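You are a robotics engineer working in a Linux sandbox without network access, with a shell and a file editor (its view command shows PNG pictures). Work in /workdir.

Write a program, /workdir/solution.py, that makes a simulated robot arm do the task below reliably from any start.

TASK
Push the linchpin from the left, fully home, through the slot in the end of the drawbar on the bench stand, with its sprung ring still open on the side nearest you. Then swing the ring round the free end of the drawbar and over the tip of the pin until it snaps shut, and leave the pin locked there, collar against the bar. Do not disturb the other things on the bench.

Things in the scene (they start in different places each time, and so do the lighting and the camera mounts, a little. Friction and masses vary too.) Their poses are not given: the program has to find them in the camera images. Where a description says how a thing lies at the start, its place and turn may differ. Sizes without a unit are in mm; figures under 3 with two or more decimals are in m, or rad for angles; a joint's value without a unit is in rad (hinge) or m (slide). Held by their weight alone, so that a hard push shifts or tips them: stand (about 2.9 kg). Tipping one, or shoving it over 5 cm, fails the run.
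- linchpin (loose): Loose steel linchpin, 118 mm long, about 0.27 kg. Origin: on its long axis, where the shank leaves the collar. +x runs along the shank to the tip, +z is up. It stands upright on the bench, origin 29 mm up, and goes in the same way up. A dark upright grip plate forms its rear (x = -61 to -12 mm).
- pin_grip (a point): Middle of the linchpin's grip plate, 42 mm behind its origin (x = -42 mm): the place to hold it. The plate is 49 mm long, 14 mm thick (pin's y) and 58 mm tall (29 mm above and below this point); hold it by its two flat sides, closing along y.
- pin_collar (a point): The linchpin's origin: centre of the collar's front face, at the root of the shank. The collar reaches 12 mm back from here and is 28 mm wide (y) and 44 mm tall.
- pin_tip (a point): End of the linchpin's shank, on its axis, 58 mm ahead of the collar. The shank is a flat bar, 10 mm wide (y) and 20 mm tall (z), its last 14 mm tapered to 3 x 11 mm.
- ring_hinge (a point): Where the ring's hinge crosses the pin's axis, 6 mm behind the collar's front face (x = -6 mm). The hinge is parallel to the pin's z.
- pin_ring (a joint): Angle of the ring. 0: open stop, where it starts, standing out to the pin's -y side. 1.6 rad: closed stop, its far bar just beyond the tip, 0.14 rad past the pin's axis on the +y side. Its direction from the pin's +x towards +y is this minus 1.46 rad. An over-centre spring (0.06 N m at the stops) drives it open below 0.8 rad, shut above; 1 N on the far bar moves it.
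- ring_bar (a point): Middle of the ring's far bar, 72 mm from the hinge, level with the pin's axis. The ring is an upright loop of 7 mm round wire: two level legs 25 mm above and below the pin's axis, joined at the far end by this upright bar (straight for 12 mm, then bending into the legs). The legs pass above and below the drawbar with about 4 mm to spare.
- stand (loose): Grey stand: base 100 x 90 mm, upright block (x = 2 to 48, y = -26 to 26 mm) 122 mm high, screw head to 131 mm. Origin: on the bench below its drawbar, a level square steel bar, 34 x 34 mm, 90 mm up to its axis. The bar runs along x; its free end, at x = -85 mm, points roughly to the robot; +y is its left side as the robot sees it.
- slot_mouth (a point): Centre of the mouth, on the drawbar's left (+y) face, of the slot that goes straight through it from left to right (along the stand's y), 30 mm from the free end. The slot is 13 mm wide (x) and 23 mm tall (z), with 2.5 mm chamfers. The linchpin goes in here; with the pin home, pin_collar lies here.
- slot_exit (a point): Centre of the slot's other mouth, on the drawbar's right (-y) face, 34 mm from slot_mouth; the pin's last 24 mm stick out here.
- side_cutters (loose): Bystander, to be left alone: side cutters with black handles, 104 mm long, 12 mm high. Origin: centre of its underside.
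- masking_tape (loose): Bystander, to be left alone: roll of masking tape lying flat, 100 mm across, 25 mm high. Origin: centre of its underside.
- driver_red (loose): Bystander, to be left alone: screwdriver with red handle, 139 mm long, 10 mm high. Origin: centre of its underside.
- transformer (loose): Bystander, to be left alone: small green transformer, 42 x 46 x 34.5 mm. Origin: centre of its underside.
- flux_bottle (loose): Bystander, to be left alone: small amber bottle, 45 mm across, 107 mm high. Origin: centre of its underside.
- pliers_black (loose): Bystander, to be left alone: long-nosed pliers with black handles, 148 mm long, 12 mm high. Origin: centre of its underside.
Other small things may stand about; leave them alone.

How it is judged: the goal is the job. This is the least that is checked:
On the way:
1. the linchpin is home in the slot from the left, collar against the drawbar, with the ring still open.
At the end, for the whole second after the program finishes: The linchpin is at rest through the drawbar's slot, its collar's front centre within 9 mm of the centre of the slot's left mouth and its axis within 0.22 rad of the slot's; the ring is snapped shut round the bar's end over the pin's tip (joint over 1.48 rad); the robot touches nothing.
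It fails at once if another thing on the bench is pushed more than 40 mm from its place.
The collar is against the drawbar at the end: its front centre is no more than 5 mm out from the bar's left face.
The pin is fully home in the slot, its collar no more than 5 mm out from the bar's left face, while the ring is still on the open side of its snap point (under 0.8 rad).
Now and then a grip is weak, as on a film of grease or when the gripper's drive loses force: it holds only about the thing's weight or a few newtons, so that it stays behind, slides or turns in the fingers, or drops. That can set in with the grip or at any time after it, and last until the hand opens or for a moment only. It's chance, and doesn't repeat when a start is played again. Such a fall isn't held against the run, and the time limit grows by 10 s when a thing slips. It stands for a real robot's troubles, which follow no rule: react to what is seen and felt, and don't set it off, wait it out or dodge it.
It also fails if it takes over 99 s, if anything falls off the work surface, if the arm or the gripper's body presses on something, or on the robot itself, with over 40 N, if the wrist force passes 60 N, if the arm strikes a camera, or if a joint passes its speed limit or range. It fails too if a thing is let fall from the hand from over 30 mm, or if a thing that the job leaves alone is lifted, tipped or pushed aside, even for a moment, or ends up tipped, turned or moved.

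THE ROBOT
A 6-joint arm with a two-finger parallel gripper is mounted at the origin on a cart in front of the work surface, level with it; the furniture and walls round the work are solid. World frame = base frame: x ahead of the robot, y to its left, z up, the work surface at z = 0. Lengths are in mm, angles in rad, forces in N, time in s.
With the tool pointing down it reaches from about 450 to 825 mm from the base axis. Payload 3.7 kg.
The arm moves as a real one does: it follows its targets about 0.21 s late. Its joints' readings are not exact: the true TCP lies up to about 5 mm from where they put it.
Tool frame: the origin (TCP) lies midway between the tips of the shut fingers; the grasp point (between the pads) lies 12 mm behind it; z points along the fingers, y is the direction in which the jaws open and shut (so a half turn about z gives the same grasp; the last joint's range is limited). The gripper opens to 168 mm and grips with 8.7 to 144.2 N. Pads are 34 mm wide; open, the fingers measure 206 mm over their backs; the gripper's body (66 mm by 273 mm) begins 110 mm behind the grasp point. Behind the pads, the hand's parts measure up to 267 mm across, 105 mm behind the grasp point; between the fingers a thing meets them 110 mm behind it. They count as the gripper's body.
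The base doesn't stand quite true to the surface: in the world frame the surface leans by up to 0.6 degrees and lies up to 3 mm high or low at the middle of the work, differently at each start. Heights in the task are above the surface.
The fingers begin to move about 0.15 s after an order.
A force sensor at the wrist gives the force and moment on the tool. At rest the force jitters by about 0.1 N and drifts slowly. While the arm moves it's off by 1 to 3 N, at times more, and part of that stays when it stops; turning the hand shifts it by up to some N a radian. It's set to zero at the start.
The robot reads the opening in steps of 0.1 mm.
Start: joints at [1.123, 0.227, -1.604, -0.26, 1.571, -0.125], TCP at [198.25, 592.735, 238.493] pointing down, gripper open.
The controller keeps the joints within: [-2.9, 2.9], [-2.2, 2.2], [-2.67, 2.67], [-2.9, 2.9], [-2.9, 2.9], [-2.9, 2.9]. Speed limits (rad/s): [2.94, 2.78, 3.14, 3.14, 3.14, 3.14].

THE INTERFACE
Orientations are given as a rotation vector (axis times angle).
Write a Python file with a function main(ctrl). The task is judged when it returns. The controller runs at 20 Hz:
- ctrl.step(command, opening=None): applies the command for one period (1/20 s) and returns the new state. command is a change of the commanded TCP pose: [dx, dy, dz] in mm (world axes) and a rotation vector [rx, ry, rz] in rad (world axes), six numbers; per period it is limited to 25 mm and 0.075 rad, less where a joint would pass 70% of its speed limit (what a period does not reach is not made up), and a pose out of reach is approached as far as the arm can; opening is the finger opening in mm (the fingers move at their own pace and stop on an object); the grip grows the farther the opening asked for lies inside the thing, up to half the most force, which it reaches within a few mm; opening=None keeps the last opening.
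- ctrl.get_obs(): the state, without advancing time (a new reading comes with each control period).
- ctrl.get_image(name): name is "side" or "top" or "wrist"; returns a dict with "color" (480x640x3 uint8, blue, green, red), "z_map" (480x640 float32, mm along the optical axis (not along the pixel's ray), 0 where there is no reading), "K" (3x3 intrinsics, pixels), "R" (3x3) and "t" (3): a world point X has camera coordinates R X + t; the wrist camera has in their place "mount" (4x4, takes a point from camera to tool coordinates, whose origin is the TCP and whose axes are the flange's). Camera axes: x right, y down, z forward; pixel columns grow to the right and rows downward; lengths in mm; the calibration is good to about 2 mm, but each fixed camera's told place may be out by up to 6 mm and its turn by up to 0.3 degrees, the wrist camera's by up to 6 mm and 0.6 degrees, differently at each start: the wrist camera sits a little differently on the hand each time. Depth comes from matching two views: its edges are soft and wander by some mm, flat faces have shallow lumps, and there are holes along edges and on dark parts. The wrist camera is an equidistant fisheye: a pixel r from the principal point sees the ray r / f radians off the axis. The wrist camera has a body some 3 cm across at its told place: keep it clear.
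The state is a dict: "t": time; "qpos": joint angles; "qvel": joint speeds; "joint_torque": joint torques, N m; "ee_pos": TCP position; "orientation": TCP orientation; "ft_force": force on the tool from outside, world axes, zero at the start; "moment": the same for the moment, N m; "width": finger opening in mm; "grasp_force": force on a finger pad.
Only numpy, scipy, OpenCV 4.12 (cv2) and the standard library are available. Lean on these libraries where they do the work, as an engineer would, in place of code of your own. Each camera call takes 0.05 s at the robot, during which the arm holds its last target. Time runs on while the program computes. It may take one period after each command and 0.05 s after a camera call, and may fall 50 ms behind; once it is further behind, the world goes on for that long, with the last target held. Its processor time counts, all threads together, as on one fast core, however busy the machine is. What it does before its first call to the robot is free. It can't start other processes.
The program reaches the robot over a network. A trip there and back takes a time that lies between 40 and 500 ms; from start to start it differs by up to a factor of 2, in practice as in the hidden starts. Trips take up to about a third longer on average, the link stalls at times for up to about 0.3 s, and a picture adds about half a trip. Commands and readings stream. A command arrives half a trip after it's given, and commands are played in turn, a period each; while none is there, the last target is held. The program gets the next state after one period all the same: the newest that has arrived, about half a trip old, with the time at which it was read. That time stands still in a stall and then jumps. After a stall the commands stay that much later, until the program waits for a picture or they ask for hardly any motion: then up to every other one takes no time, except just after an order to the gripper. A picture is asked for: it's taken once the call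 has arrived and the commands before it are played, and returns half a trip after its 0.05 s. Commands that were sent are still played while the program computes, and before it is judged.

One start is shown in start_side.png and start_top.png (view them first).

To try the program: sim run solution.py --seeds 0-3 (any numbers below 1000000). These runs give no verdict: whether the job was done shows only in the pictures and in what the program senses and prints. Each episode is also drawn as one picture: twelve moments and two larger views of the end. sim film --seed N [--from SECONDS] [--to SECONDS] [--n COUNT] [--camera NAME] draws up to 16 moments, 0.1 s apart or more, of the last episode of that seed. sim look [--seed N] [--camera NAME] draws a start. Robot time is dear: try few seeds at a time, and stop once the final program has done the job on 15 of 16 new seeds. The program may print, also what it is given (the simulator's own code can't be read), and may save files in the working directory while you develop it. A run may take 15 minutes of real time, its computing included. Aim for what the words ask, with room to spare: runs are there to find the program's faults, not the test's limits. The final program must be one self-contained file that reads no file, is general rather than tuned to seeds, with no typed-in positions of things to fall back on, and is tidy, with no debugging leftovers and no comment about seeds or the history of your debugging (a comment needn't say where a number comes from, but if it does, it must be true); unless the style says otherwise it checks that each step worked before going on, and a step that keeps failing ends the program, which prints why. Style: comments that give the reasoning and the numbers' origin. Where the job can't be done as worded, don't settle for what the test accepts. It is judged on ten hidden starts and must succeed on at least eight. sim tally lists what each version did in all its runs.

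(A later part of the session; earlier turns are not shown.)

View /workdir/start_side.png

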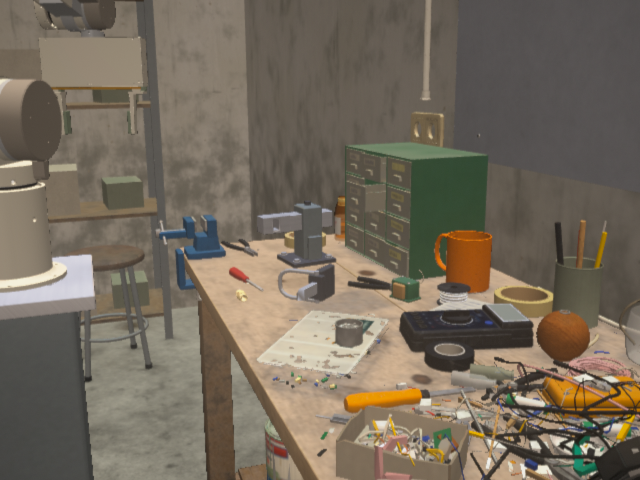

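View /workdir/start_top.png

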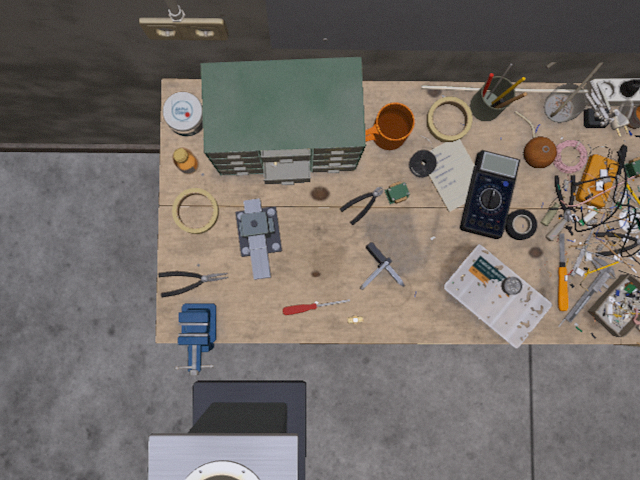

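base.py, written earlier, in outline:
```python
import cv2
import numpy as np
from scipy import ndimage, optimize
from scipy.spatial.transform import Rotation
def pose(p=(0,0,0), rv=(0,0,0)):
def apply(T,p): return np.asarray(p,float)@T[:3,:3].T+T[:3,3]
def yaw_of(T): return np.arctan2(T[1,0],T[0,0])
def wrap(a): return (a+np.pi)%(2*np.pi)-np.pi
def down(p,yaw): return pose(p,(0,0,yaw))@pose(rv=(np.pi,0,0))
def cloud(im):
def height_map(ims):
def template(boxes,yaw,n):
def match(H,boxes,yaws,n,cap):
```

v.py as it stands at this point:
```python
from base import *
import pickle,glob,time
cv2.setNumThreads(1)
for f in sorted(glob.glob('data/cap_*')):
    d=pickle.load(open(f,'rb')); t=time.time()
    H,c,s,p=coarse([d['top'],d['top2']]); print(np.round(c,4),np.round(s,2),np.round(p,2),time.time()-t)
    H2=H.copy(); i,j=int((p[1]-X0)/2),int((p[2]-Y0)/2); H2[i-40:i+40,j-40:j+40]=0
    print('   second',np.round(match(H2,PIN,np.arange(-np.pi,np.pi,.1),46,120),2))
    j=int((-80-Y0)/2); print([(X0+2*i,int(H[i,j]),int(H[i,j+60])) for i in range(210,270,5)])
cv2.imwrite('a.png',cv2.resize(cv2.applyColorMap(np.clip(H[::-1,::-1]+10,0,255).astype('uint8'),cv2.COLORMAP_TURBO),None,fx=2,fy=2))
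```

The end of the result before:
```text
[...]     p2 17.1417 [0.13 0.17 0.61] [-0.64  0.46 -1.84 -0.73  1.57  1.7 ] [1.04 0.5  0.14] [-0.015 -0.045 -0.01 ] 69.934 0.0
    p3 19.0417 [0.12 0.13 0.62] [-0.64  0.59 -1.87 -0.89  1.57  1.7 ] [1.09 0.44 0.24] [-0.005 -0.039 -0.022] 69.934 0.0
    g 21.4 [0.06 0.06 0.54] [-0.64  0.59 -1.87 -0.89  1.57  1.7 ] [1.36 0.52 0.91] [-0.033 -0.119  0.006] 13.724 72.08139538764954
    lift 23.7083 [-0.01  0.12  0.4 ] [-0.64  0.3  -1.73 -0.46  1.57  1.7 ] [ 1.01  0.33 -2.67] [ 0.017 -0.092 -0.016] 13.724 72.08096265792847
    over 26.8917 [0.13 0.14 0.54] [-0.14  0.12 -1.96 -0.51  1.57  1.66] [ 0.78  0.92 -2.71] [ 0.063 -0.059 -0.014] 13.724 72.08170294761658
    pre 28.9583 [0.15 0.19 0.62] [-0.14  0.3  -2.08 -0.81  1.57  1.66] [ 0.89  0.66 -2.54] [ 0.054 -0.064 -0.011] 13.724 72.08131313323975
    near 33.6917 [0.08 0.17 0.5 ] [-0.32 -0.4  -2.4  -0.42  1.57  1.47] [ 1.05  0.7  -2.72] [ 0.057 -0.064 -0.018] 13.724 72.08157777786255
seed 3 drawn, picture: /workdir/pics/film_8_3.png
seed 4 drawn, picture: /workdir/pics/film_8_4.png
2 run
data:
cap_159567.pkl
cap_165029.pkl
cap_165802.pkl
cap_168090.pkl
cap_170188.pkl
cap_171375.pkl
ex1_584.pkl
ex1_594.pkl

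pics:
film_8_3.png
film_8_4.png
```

```bash
cd /workdir; cat > v.py <<'E'
from base import *
import pickle
def wcloud(im,T):
    K=im['K']; v,u=np.mgrid[:480,:640]; x=(u-K[0,2])/K[0,0]; y=(v-K[1,2])/K[1,1]; r=np.hypot(x,y)+1e-9; s=np.tan(r)/r; z=im['z_map']
    return apply(T@im['mount'],np.stack([x*s*z,y*s*z,z],-1))
pics,log,S,P=pickle.load(open('data/ex1_594.pkl','rb'))
L=[]
for n,im,T,o in pics:
    W=wcloud(im,T); h=cv2.applyColorMap(np.clip((W[...,2]+10)/150*255,0,255).astype('uint8'),cv2.COLORMAP_TURBO); h[im['z_map']==0]=0
    c=im['color'].copy(); cv2.putText(c,n,(5,20),0,.7,(0,0,255),2)
    L.append(np.hstack([c[:380],h[:380]]))
cv2.imwrite('a.png',np.vstack([L[i] for i in (0,1,2,9)]));cv2.imwrite('b.png',np.vstack([L[i] for i in (3,4,6,8)]))
cv2.imwrite('c.png',cv2.resize(pics[9][1]['color'][60:380,160:480],None,fx=4,fy=4,interpolation=cv2.INTER_CUBIC))
E
python3 v.py
```

View /workdir/a.png

View /workdir/b.png

View /workdir/c.png

View /workdir/pics/film_8_3.png

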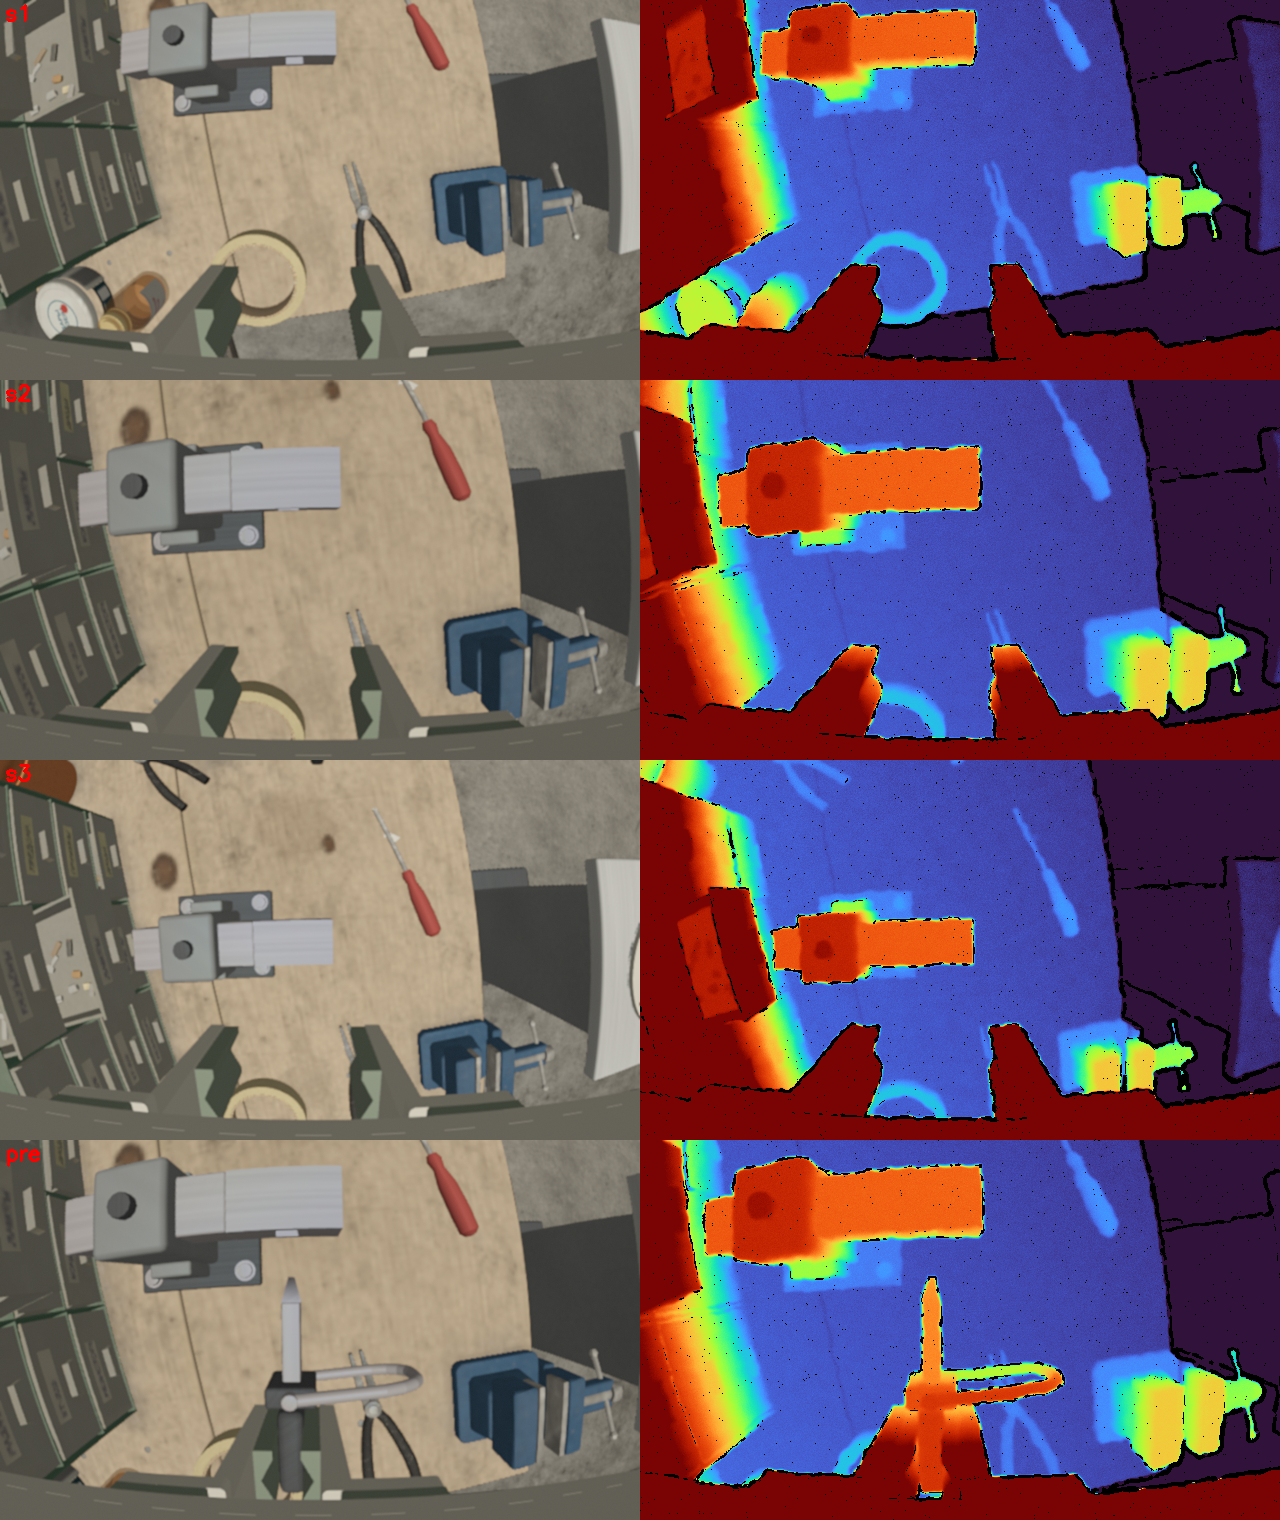

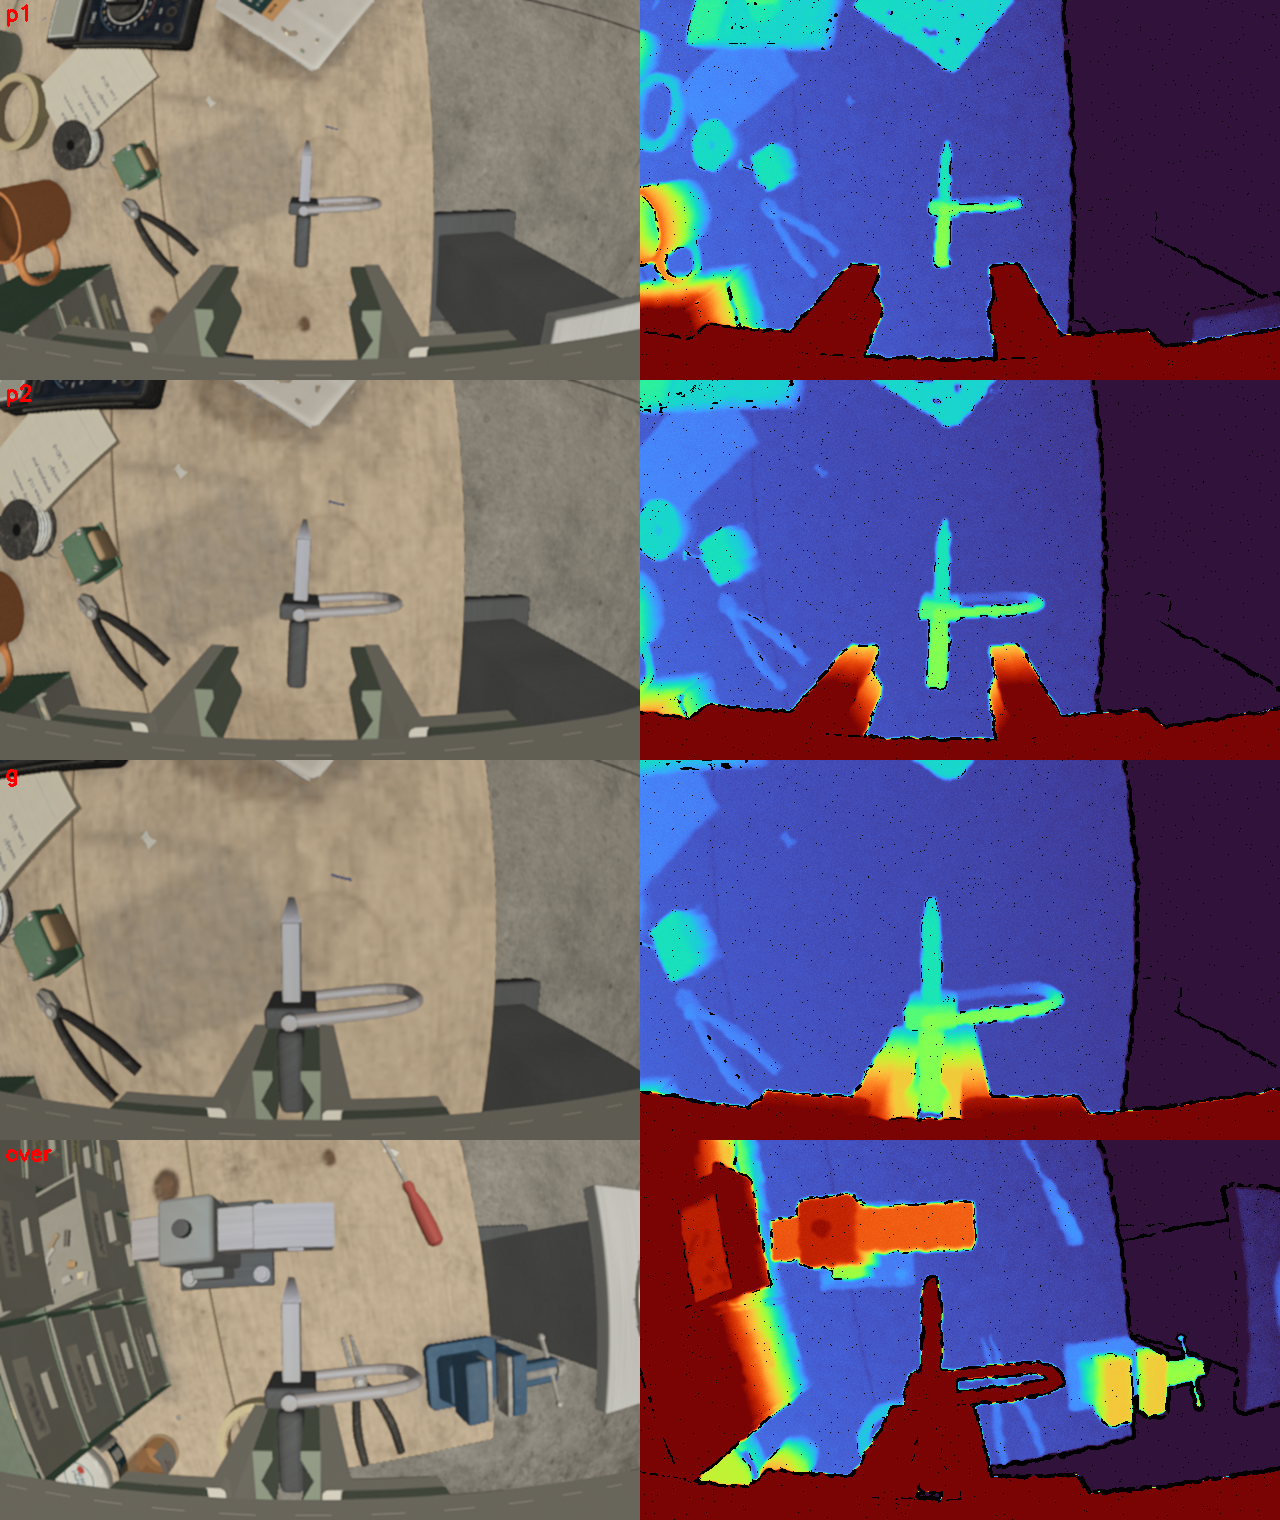

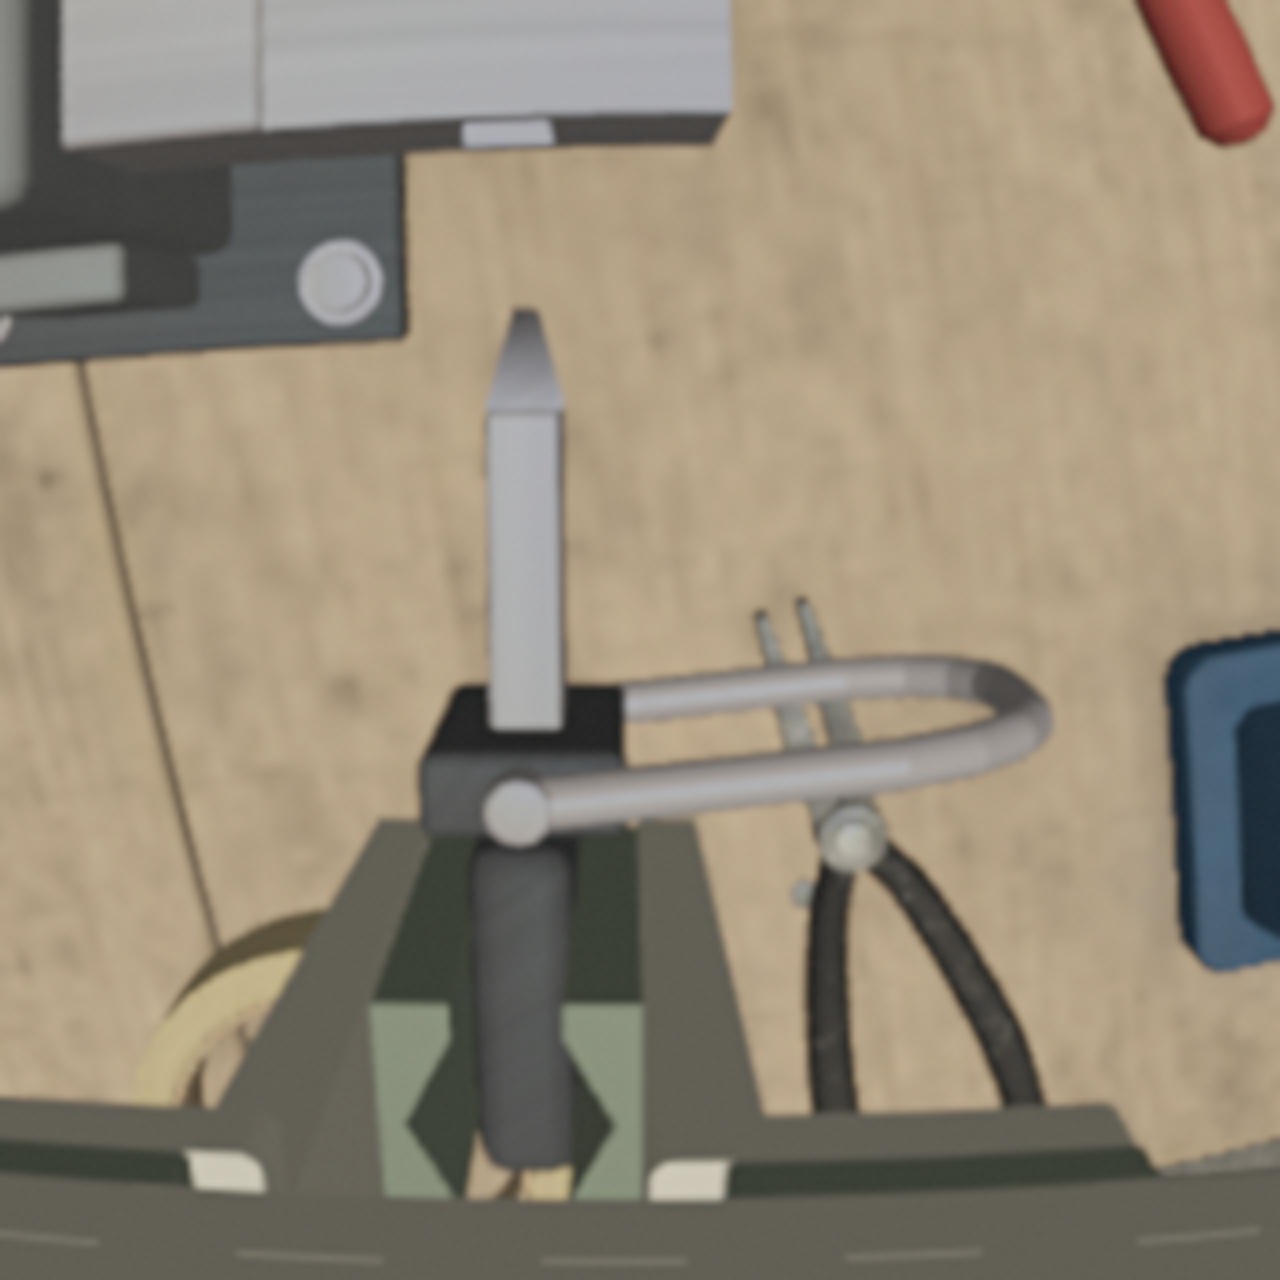

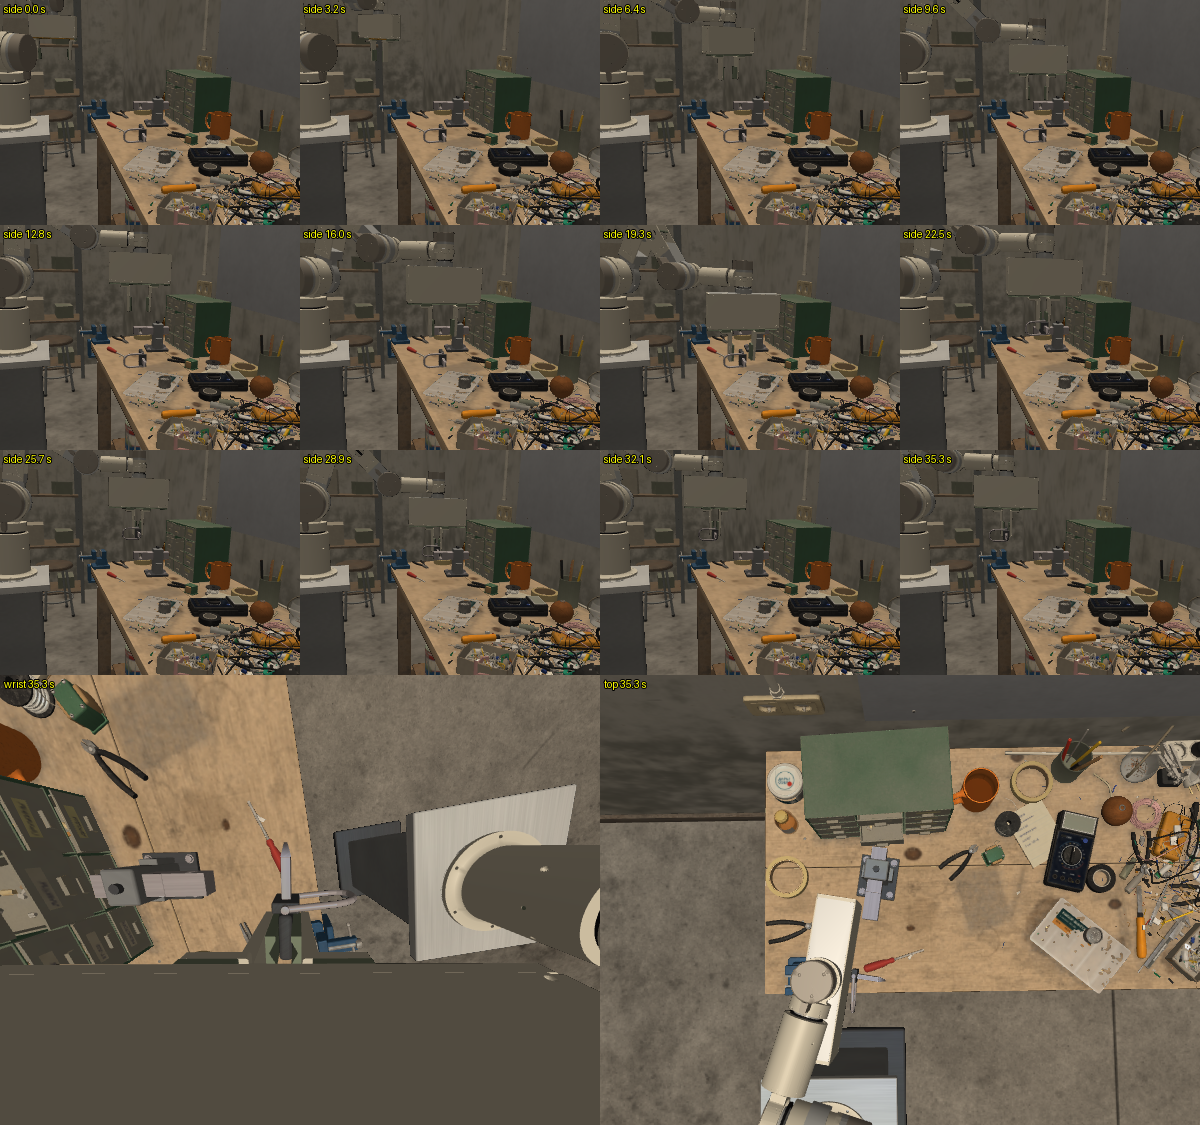

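```bash
cd /workdir; cat > v.py <<'E'
from base import *
import pickle
np.set_printoptions(precision=2,suppress=True,linewidth=200)
def wcloud(im,T):
    K=im['K']; v,u=np.mgrid[:480,:640]; x=(u-K[0,2])/K[0,0]; y=(v-K[1,2])/K[1,1]; r=np.hypot(x,y)+1e-9; s=np.tan(r)/r; z=im['z_map']
    return apply(T@im['mount'],np.stack([x*s*z,y*s*z,z],-1))[z>0], im['color'][z>0]
def plot(P,C,ax,lo,hi,s=4):
    img=np.full((int((hi[1]-lo[1])*s),int((hi[0]-lo[0])*s),3),255,'uint8')
    for g in range(-200,200,10):
        c=(200,200,200) if g%50 else (255,150,150)
        cv2.line(img,(int((g-lo[0])*s),0),(int((g-lo[0])*s),3000),c if g else (0,0,255)); cv2.line(img,(0,int((hi[1]-g)*s)),(3000,int((hi[1]-g)*s)),c if g else (0,0,255))
    o=np.argsort(P[:,3-sum(ax)])
    for p,c in zip(P[o],C[o]): cv2.circle(img,(int((p[ax[0]]-lo[0])*s),int((hi[1]-p[ax[1]])*s)),1,c.tolist(),-1)
    return img
out=[]
for f in ('594','584'):
    pics,log,S,P=pickle.load(open(f'data/ex1_{f}.pkl','rb'))
    for n,im,T,o in pics:
        W,C=wcloud(im,T)
        B=W[(abs(W[:,2])<15)&(np.linalg.norm(W[:,:2]-T[:2,3],axis=1)<250)][::5]; A=np.c_[B[:,:2]-T[:2,3],np.ones(len(B))]; c=np.array([0,0,np.median(B[:,2])])
        for tol in (6,3,2,2):
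            m=abs(A@c-B[:,2])<tol; c=np.linalg.lstsq(A[m],B[m,2],rcond=None)[0]
        h=W[:,2]-(W[:,:2]-T[:2,3])@c[:2]-c[2]
        Q=apply(inv(S),W); ms=[(abs(Q[:,0]-x)<5)&(abs(Q[:,1])<8)&(h>95) for x in (-70,-55,-40,-15)]
        Q=apply(inv(T),W); mp=[(abs(Q[:,0]-x)<3)&(abs(Q[:,1])<4)&(abs(Q[:,2]+20)<10) for x in (45,55,65,75)]
        print(n,c*[1000,1000,1],np.std((A@c-B[:,2])[m]).round(2),np.array([np.median(h[k]) for k in ms if k.any()]),np.array([np.median(h[k]) for k in mp if k.any()]),np.array([np.median(Q[k,2]) for k in mp if k.any()]))
    n,im,T,o=pics[9]; W,C=wcloud(im,pose(rv=(np.pi,0,0))); m=(W[:,2]>-40)&(abs(W[:,1])<80)&(W[:,0]<170); W,C=W[m],C[m]
    k=abs(W[:,1])<8
    n,im,T,o=pics[2]; W2,C2=wcloud(im,pose(rv=(np.pi,0,0))); m=(W2[:,2]>-20)&(abs(W2[:,1])<80)
    out.append(np.vstack([plot(W,C,(0,1),(-40,-80),(170,50)),plot(W[k],C[k],(0,2),(-40,-30),(170,60)),plot(W2[m],C2[m],(1,2),(-105,-10),(105,130))]))
    t=np.array([o['t'] for T,o in log]); cm=np.array([T[:3,3] for T,o in log]); me=np.array([o['ee_pos'] for T,o in log]); F=np.array([o['ft_force'] for T,o in log])
    print('lag',[round(np.abs(cm[:-k]-me[k:]).mean(),2) for k in range(3,16)])
    w=np.array([(o['t'],o['width'],o['grasp_force'],*o['ee_pos'],*o['ft_force'],*o['moment']*10) for T,o in log]); print(w[(t>19)&(t<28)][::3])
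cv2.imwrite('a.png',np.hstack(out))
E
python3 v.py
```

View /workdir/a.png

```text
s1 [18.92  7.01  4.02] 0.8 [107.   106.83 106.77 107.07] [] []
s2 [18.68  6.62  3.37] 0.75 [106.88 106.82 106.82 106.78] [] []
s3 [19.62  6.06  3.8 ] 0.81 [106.98 106.94 107.05 106.88] [] []
p1 [19.04  4.44  2.28] 0.81 [] [] []
p2 [18.65  4.82  1.57] 0.74 [] [] []
p3 [19.    4.87  1.55] 0.71 [] [38.53 38.24 38.63 38.5 ] [-20.48 -20.09 -20.43 -20.24]
g [19.33  4.34  1.83] 0.7 [] [38.78 38.82 38.54 38.65] [-21.14 -21.09 -20.74 -20.81]
lift [19.47  3.89  2.65] 0.8 [] [187.82 187.6  187.69 187.49] [-21.18 -20.89 -20.91 -20.69]
over [18.83  6.6   3.87] 0.8 [106.87 106.93 107.02 106.76] [187.89 187.9  187.92 187.73] [-21.14 -21.04 -20.91 -20.66]
pre [18.67  6.71  3.37] 0.74 [106.89 106.98 106.94 106.85] [98.21 98.27 98.55 98.46] [-20.84 -20.83 -20.97 -20.79]
near [19.13  5.52  1.55] 0.8 [106.89 106.88 106.58 106.84] [190.15 190.14 190.23 190.34] [-21.14 -21.03 -21.02 -21.06]
lag [np.float64(10.42), np.float64(8.83), np.float64(7.24), np.float64(5.63), np.float64(4.03), np.float64(2.42), np.float64(0.98), np.float64(1.35), np.float64(2.86), np.float64(4.47), np.float64(6.09), np.float64(7.73), np.float64(9.37)]
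[[  19.04   69.93    0.    490.92 -311.97   19.19   -0.24   -0.42   -0.11   -0.34   -0.09   -0.02]
 [  19.19   69.93    0.    490.91 -311.96   19.16   -0.26   -0.38   -0.2    -0.28   -0.15    0.02]
 [  19.34   62.63    0.    490.9  -311.95   19.15   -0.19   -0.52   -0.12   -0.23   -0.07   -0.05]
 [  19.49   40.3     0.    490.91 -311.95   19.15   -0.31   -0.52   -0.06   -0.31   -0.05   -0.  ]
 [  19.64   16.94    0.    490.9  -311.95   19.15   -0.28   -0.49   -0.04   -0.3    -0.05   -0.06]
 [  19.79   13.72   72.05  490.97 -311.98   19.2     0.05    0.      0.77    0.92   -0.99    0.03]
 [  19.91   13.72   72.05  490.97 -311.98   19.2     0.01    0.1     0.64    0.81   -1.01    0.07]
 [  20.05   13.72   72.05  490.97 -311.98   19.19    0.08    0.02    0.7     0.73   -1.      0.15]
 [  20.22   13.72   72.05  490.97 -311.98   19.19   -0.02    0.08    0.66    0.8    -1.      0.08]
 [  20.39   13.72   72.05  490.97 -311.98   19.2     0.03   -0.01    0.65    0.84   -0.93    0.05]
 [  20.51   13.72   72.05  490.97 -311.98   19.2    -0.06    0.08    0.85    0.76   -0.97    0.12]
 [  20.65   13.72   72.05  490.97 -311.98   19.19   -0.04    0.07    0.71    0.84   -0.99    0.07]
 [  21.27   13.72   72.05  490.97 -311.98   19.19   -0.02    0.17    0.47    0.68   -0.96    0.14]
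 [  21.42   13.72   72.05  490.97 -311.98   19.2     0.02    0.1     0.68    0.75   -0.93    0.09]
 [  21.57   13.72   72.05  490.97 -311.98   19.2     0.22   -0.11    0.42    0.37   -1.48    0.18]
 [  21.72   13.72   72.05  489.36 -310.63   21.07   -0.12   -0.47   -3.48    0.15   -0.46    0.06]
 [  21.86   13.72   72.05  489.84 -311.03   32.63    0.51   -0.46   -3.52   -0.03   -0.63    0.14]
 [  22.02   13.72   72.05  490.27 -311.4    53.43   -0.53    0.27   -4.52    0.29   -0.39    0.09]
 [  22.15   13.72   72.05  490.78 -311.83   77.7    -0.25   -1.11   -3.84    0.21   -0.43    0.02]
 [  22.32   13.72   72.05  491.43 -312.38  111.19   -1.43    0.11   -2.76    0.2    -0.34    0.04]
 [  22.43   13.72   72.05  491.65 -312.56  132.9    -0.57   -0.92   -1.62    0.25   -0.22    0.04]
 [  22.62   13.72   72.05  491.7  -312.6   158.4    -0.06   -0.48   -1.12    0.25   -0.26    0.02]
 [  22.77   13.72   72.05  491.45 -312.39  167.35    0.13   -0.15   -1.94    0.17   -0.28    0.02]
 [  22.92   13.72   72.05  490.63 -311.7   167.69   -0.25   -0.23   -2.88    0.32   -0.17    0.01]
 [  23.43   13.72   72.05  490.86 -311.9   169.     -0.02   -0.4    -3.      0.28   -0.35   -0.04]
 [  23.6    13.72   72.05  490.89 -311.92  169.07   -0.06   -0.41   -2.96    0.24   -0.31   -0.01]
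 [  23.75   13.72   72.05  490.9  -311.93  169.11   -0.08   -0.31   -2.97    0.2    -0.42   -0.02]
 [  23.9    13.72   72.05  490.91 -311.94  169.16    0.02   -0.24   -2.92    0.22   -0.34    0.13]
 [  24.02   13.72   72.05  491.36 -311.21  169.75    0.3    -0.87   -2.37   -1.2    -0.21    0.07]
 [  24.21   13.72   72.05  493.17 -300.78  169.17    0.2    -1.3    -3.09   -0.85   -0.01    0.06]
 [  24.32   13.72   72.05  495.74 -289.83  169.24    0.12   -1.34   -3.26   -0.8    -0.24   -0.  ]
 [  24.48   13.72   72.05  500.77 -268.01  169.46   -1.3    -1.03   -2.69   -0.69   -0.22   -0.  ]
 [  24.62   13.72   72.05  506.66 -241.79  169.65   -0.32   -0.8    -2.24   -0.43   -0.19    0.12]
 [  24.81   13.72   72.05  515.12 -203.93  169.94   -0.26   -0.82   -2.72   -0.22   -0.42   -0.13]
 [  24.93   13.72   72.05  521.4  -175.58  170.13    0.37   -0.85   -2.17    0.11   -0.32    0.15]
 [  25.11   13.72   72.05  530.44 -134.36  170.33    0.77    0.31   -3.01    0.24   -0.38   -0.01]
 [  25.25   13.72   72.05  537.46 -101.23  170.42    1.22   -0.25   -2.84    0.36   -0.94   -0.02]
 [  25.38   13.72   72.05  543.51  -71.54  170.56    1.1    -0.25   -2.23    0.87   -0.34   -0.02]
 [  25.53   13.72   72.05  550.09  -41.45  170.76    0.49   -0.36   -2.7     1.05   -0.45   -0.06]
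 [  25.71   13.72   72.05  556.14  -12.22  170.64   -0.5    -0.18   -3.06    1.25   -0.47   -0.02]
 [  25.81   13.72   72.05  558.88    0.83  170.6     0.37    0.87   -2.19    1.51   -0.52    0.03]
 [  26.     13.72   72.05  562.56   16.55  170.18   -0.18    0.61   -3.48    1.36   -0.7     0.08]
 [  26.16   13.72   72.05  563.68   21.16  170.06    0.05    0.1    -2.78    0.83   -0.54   -0.  ]
 [  26.31   13.72   72.05  564.05   21.93  170.28   -0.1    -0.39   -2.89    0.43   -0.43   -0.04]
 [  26.82   13.72   72.05  564.12   22.76  170.16   -0.16   -0.37   -2.85    0.25   -0.35    0.05]
 [  26.98   13.72   72.05  564.13   22.8   170.15   -0.28   -0.48   -2.77    0.28   -0.37   -0.01]
 [  27.14   13.72   72.05  564.13   22.81  170.15   -0.17   -0.4    -2.95    0.22   -0.38    0.01]
 [  27.28   13.72   72.05  564.73   22.76  169.76   -0.47   -0.12   -2.1     0.22   -0.43   -0.02]
 [  27.43   13.72   72.05  565.26   22.72  162.49   -0.44   -0.52   -2.07    0.23   -0.23    0.03]
 [  27.57   13.72   72.05  564.79   22.77  146.39    0.2    -1.02   -3.54    0.32   -0.35   -0.02]
 [  27.71   13.72   72.05  564.6    22.79  127.24   -0.12   -1.24   -1.84    0.28   -0.48    0.09]
 [  27.9    13.72   72.05  563.77   22.87   99.59    0.25    0.61   -4.53    0.27   -0.51    0.02]]
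s1 [0.6  2.57 1.01] 0.79 [106.52 106.87 106.66 106.98] [] []
s2 [0.86 2.   0.87] 0.75 [106.71 106.92 106.75 106.66] [] []
s3 [1.61 1.64 1.66] 0.8 [106.79 106.85 106.73 107.01] [] []
p1 [ 2.15 -1.72  2.09] 0.8 [] [] []
p2 [ 1.76 -1.45  1.63] 0.74 [] [] []
p3 [ 1.88 -1.5   1.5 ] 0.71 [] [32.77 32.07] [-14.6  -13.89]
g [ 2.24 -1.56  1.73] 0.7 [] [38.76 38.67 38.52 38.49] [-20.88 -20.76 -20.59 -20.56]
lift [ 2.63 -1.97  2.59] 0.8 [] [187.78 187.69 187.49 187.53] [-20.89 -20.78 -20.58 -20.61]
over [0.62 2.19 1.2 ] 0.81 [106.53 106.41 106.76 106.79] [190.35 190.33 190.29 190.11] [-20.87 -20.8  -20.74 -20.53]
pre [0.7  2.48 0.71] 0.75 [106.65 106.87 106.72 106.77] [100.83 100.8  100.73 100.82] [-20.76 -20.7  -20.58 -20.64]
near [1.35 1.22 1.73] 0.8 [106.45 106.74 106.8  106.62] [189.64 189.8  189.63 189.7 ] [-20.75 -20.88 -20.67 -20.73]
lag [np.float64(11.1), np.float64(9.58), np.float64(8.06), np.float64(6.54), np.float64(5.0), np.float64(3.47), np.float64(2.0), np.float64(1.59), np.float64(2.34), np.float64(3.39), np.float64(4.83), np.float64(6.37), np.float64(7.93)]
[[  19.04   69.93    0.    543.99 -309.18   19.62    1.09    0.44    0.24   -0.05   -0.39   -0.22]
 [  19.17   69.93    0.    543.97 -309.16   19.58    1.07    0.45    0.12   -0.16   -0.42   -0.12]
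 [  19.38   69.93    0.    543.95 -309.15   19.54    1.18    0.48    0.12   -0.15   -0.41   -0.15]
 [  19.47   69.93    0.    543.95 -309.15   19.53    1.03    0.42    0.1    -0.07   -0.42   -0.1 ]
 [  19.68   50.52    0.    543.95 -309.15   19.52    1.16    0.41    0.02   -0.1    -0.56   -0.1 ]
 [  19.82   28.62    0.    543.95 -309.14   19.52    1.08    0.46    0.04   -0.17   -0.54   -0.16]
 [  19.98   13.72   72.08  543.93 -309.24   19.54    1.46    0.55    0.94   -0.52   -1.3    -0.06]
 [  20.07   13.72   72.08  543.93 -309.24   19.54    1.42    0.6     0.97   -0.36   -1.18   -0.04]
 [  20.28   13.72   72.08  543.93 -309.24   19.54    1.5     0.57    1.     -0.4    -1.18    0.  ]
 [  20.41   13.72   72.08  543.93 -309.24   19.54    1.47    0.63    0.95   -0.41   -1.2    -0.2 ]
 [  20.57   13.72   72.08  543.93 -309.24   19.54    1.4     0.6     1.07   -0.37   -1.18   -0.06]
 [  20.7    13.72   72.08  543.93 -309.24   19.55    1.44    0.65    0.85   -0.42   -1.1    -0.11]
 [  20.88   13.72   72.08  543.93 -309.24   19.54    1.46    0.6     0.95   -0.34   -1.25   -0.08]
 [  21.45   13.72   72.08  543.92 -309.24   19.54    1.42    0.48    0.94   -0.34   -1.28   -0.06]
 [  21.6    13.72   72.08  543.93 -309.24   19.54    1.35    0.51    1.     -0.42   -1.19   -0.07]
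 [  21.73   13.72   72.08  543.93 -309.24   19.54    1.4     0.58    0.96   -0.4    -1.15   -0.01]
 [  21.91   13.72   72.08  543.14 -308.65   19.76    0.74    0.53   -3.65    0.37   -0.87   -0.16]
 [  22.07   13.72   72.08  542.03 -307.82   27.16    0.85    1.05   -4.12    0.45   -0.74   -0.11]
 [  22.18   13.72   72.08  542.8  -308.4    40.45    1.85    0.94   -3.82    0.05   -1.11   -0.1 ]
 [  22.36   13.72   72.08  543.69 -309.06   71.76    2.28    0.21   -4.12    0.28   -0.83   -0.11]
 [  22.48   13.72   72.08  544.08 -309.36   94.86    0.8     1.58   -3.18    0.13   -0.95   -0.17]
 [  22.67   13.72   72.08  544.55 -309.7   131.81    1.22    0.61   -2.15    0.3    -0.95   -0.17]
 [  22.8    13.72   72.08  544.64 -309.77  152.13    0.18    0.55   -0.74    0.16   -0.9    -0.2 ]
 [  22.94   13.72   72.08  544.59 -309.74  165.25    1.5    -0.     -1.63    0.13   -0.8    -0.1 ]
 [  23.12   13.72   72.08  543.74 -309.1   168.01    0.83    0.35   -2.85    0.25   -0.83   -0.14]
 [  23.68   13.72   72.08  543.85 -309.18  169.38    1.03    0.32   -2.74    0.12   -0.86   -0.09]
 [  23.82   13.72   72.08  543.87 -309.2   169.43    1.08    0.35   -2.71    0.16   -0.93   -0.09]
 [  23.98   13.72   72.08  543.89 -309.21  169.48    1.06    0.37   -2.72    0.22   -0.85   -0.12]
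 [  24.13   13.72   72.08  543.9  -309.22  169.52    1.1     0.36   -2.81    0.25   -0.97   -0.1 ]
 [  24.28   13.72   72.08  544.13 -307.73  170.02    0.99   -0.63   -2.16   -1.17   -0.92   -0.13]
 [  24.42   13.72   72.08  544.21 -300.12  169.5     1.14   -0.37   -3.3    -1.08   -0.93   -0.16]
 [  24.58   13.72   72.08  545.35 -282.17  169.65    0.96    0.88   -3.61   -0.87   -0.94   -0.01]
 [  24.7    13.72   72.08  546.46 -264.52  169.88    1.67    0.93   -3.18   -0.75   -0.87   -0.19]
 [  24.88   13.72   72.08  548.49 -229.76  170.11    1.02   -0.92   -2.79   -0.43   -0.79   -0.1 ]
 [  24.98   13.72   72.08  549.71 -207.98  170.25    1.05   -1.6    -2.33   -0.12   -0.82   -0.15]
 [  25.18   13.72   72.08  552.16 -162.96  170.6     1.13    0.72   -2.63    0.39   -0.82   -0.2 ]
 [  25.32   13.72   72.08  553.93 -128.83  170.79    1.01    0.94   -3.38    0.56   -0.72   -0.16]
 [  25.47   13.72   72.08  555.63  -93.98  170.92    0.35    0.42   -4.1     0.87   -0.7    -0.09]
 [  25.61   13.72   72.08  557.01  -63.97  170.98    1.42    1.24   -3.02    1.15   -0.73   -0.14]
 [  25.73   13.72   72.08  557.93  -42.47  170.98    0.22    1.51   -3.07    1.46   -0.53   -0.15]
 [  25.92   13.72   72.08  559.06  -16.11  170.95    1.27    1.24   -2.3     1.64   -0.73   -0.17]
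 [  26.07   13.72   72.08  559.18   -4.17  170.46    1.18    1.58   -3.2     1.74   -0.56   -0.1 ]
 [  26.21   13.72   72.08  559.58    0.18  170.32    0.76    1.02   -2.93    1.11   -0.75   -0.19]
 [  26.37   13.72   72.08  559.88    1.06  170.5     0.82    0.8    -2.94    0.54   -0.64   -0.12]
 [  26.96   13.72   72.08  559.91    1.91  170.53    0.87    0.8    -2.75    0.52   -0.59   -0.17]
 [  27.1    13.72   72.08  559.9     1.92  170.53    0.83    0.82   -2.77    0.56   -0.59   -0.12]
 [  27.26   13.72   72.08  559.88    1.94  170.47    0.81    0.84   -2.38    0.58   -0.54   -0.13]
 [  27.39   13.72   72.08  560.86    1.81  169.46    1.23    0.81   -1.48    0.51   -0.88   -0.03]
 [  27.56   13.72   72.08  560.81    1.83  157.89    0.64    0.82   -1.3     0.47   -0.49   -0.09]
 [  27.7    13.72   72.08  560.34    1.89  139.95    0.74    1.11   -2.54    0.6    -0.55   -0.12]
 [  27.86   13.72   72.08  560.16    1.91  118.19    1.49    0.26   -1.73    0.55   -0.87   -0.16]]
```

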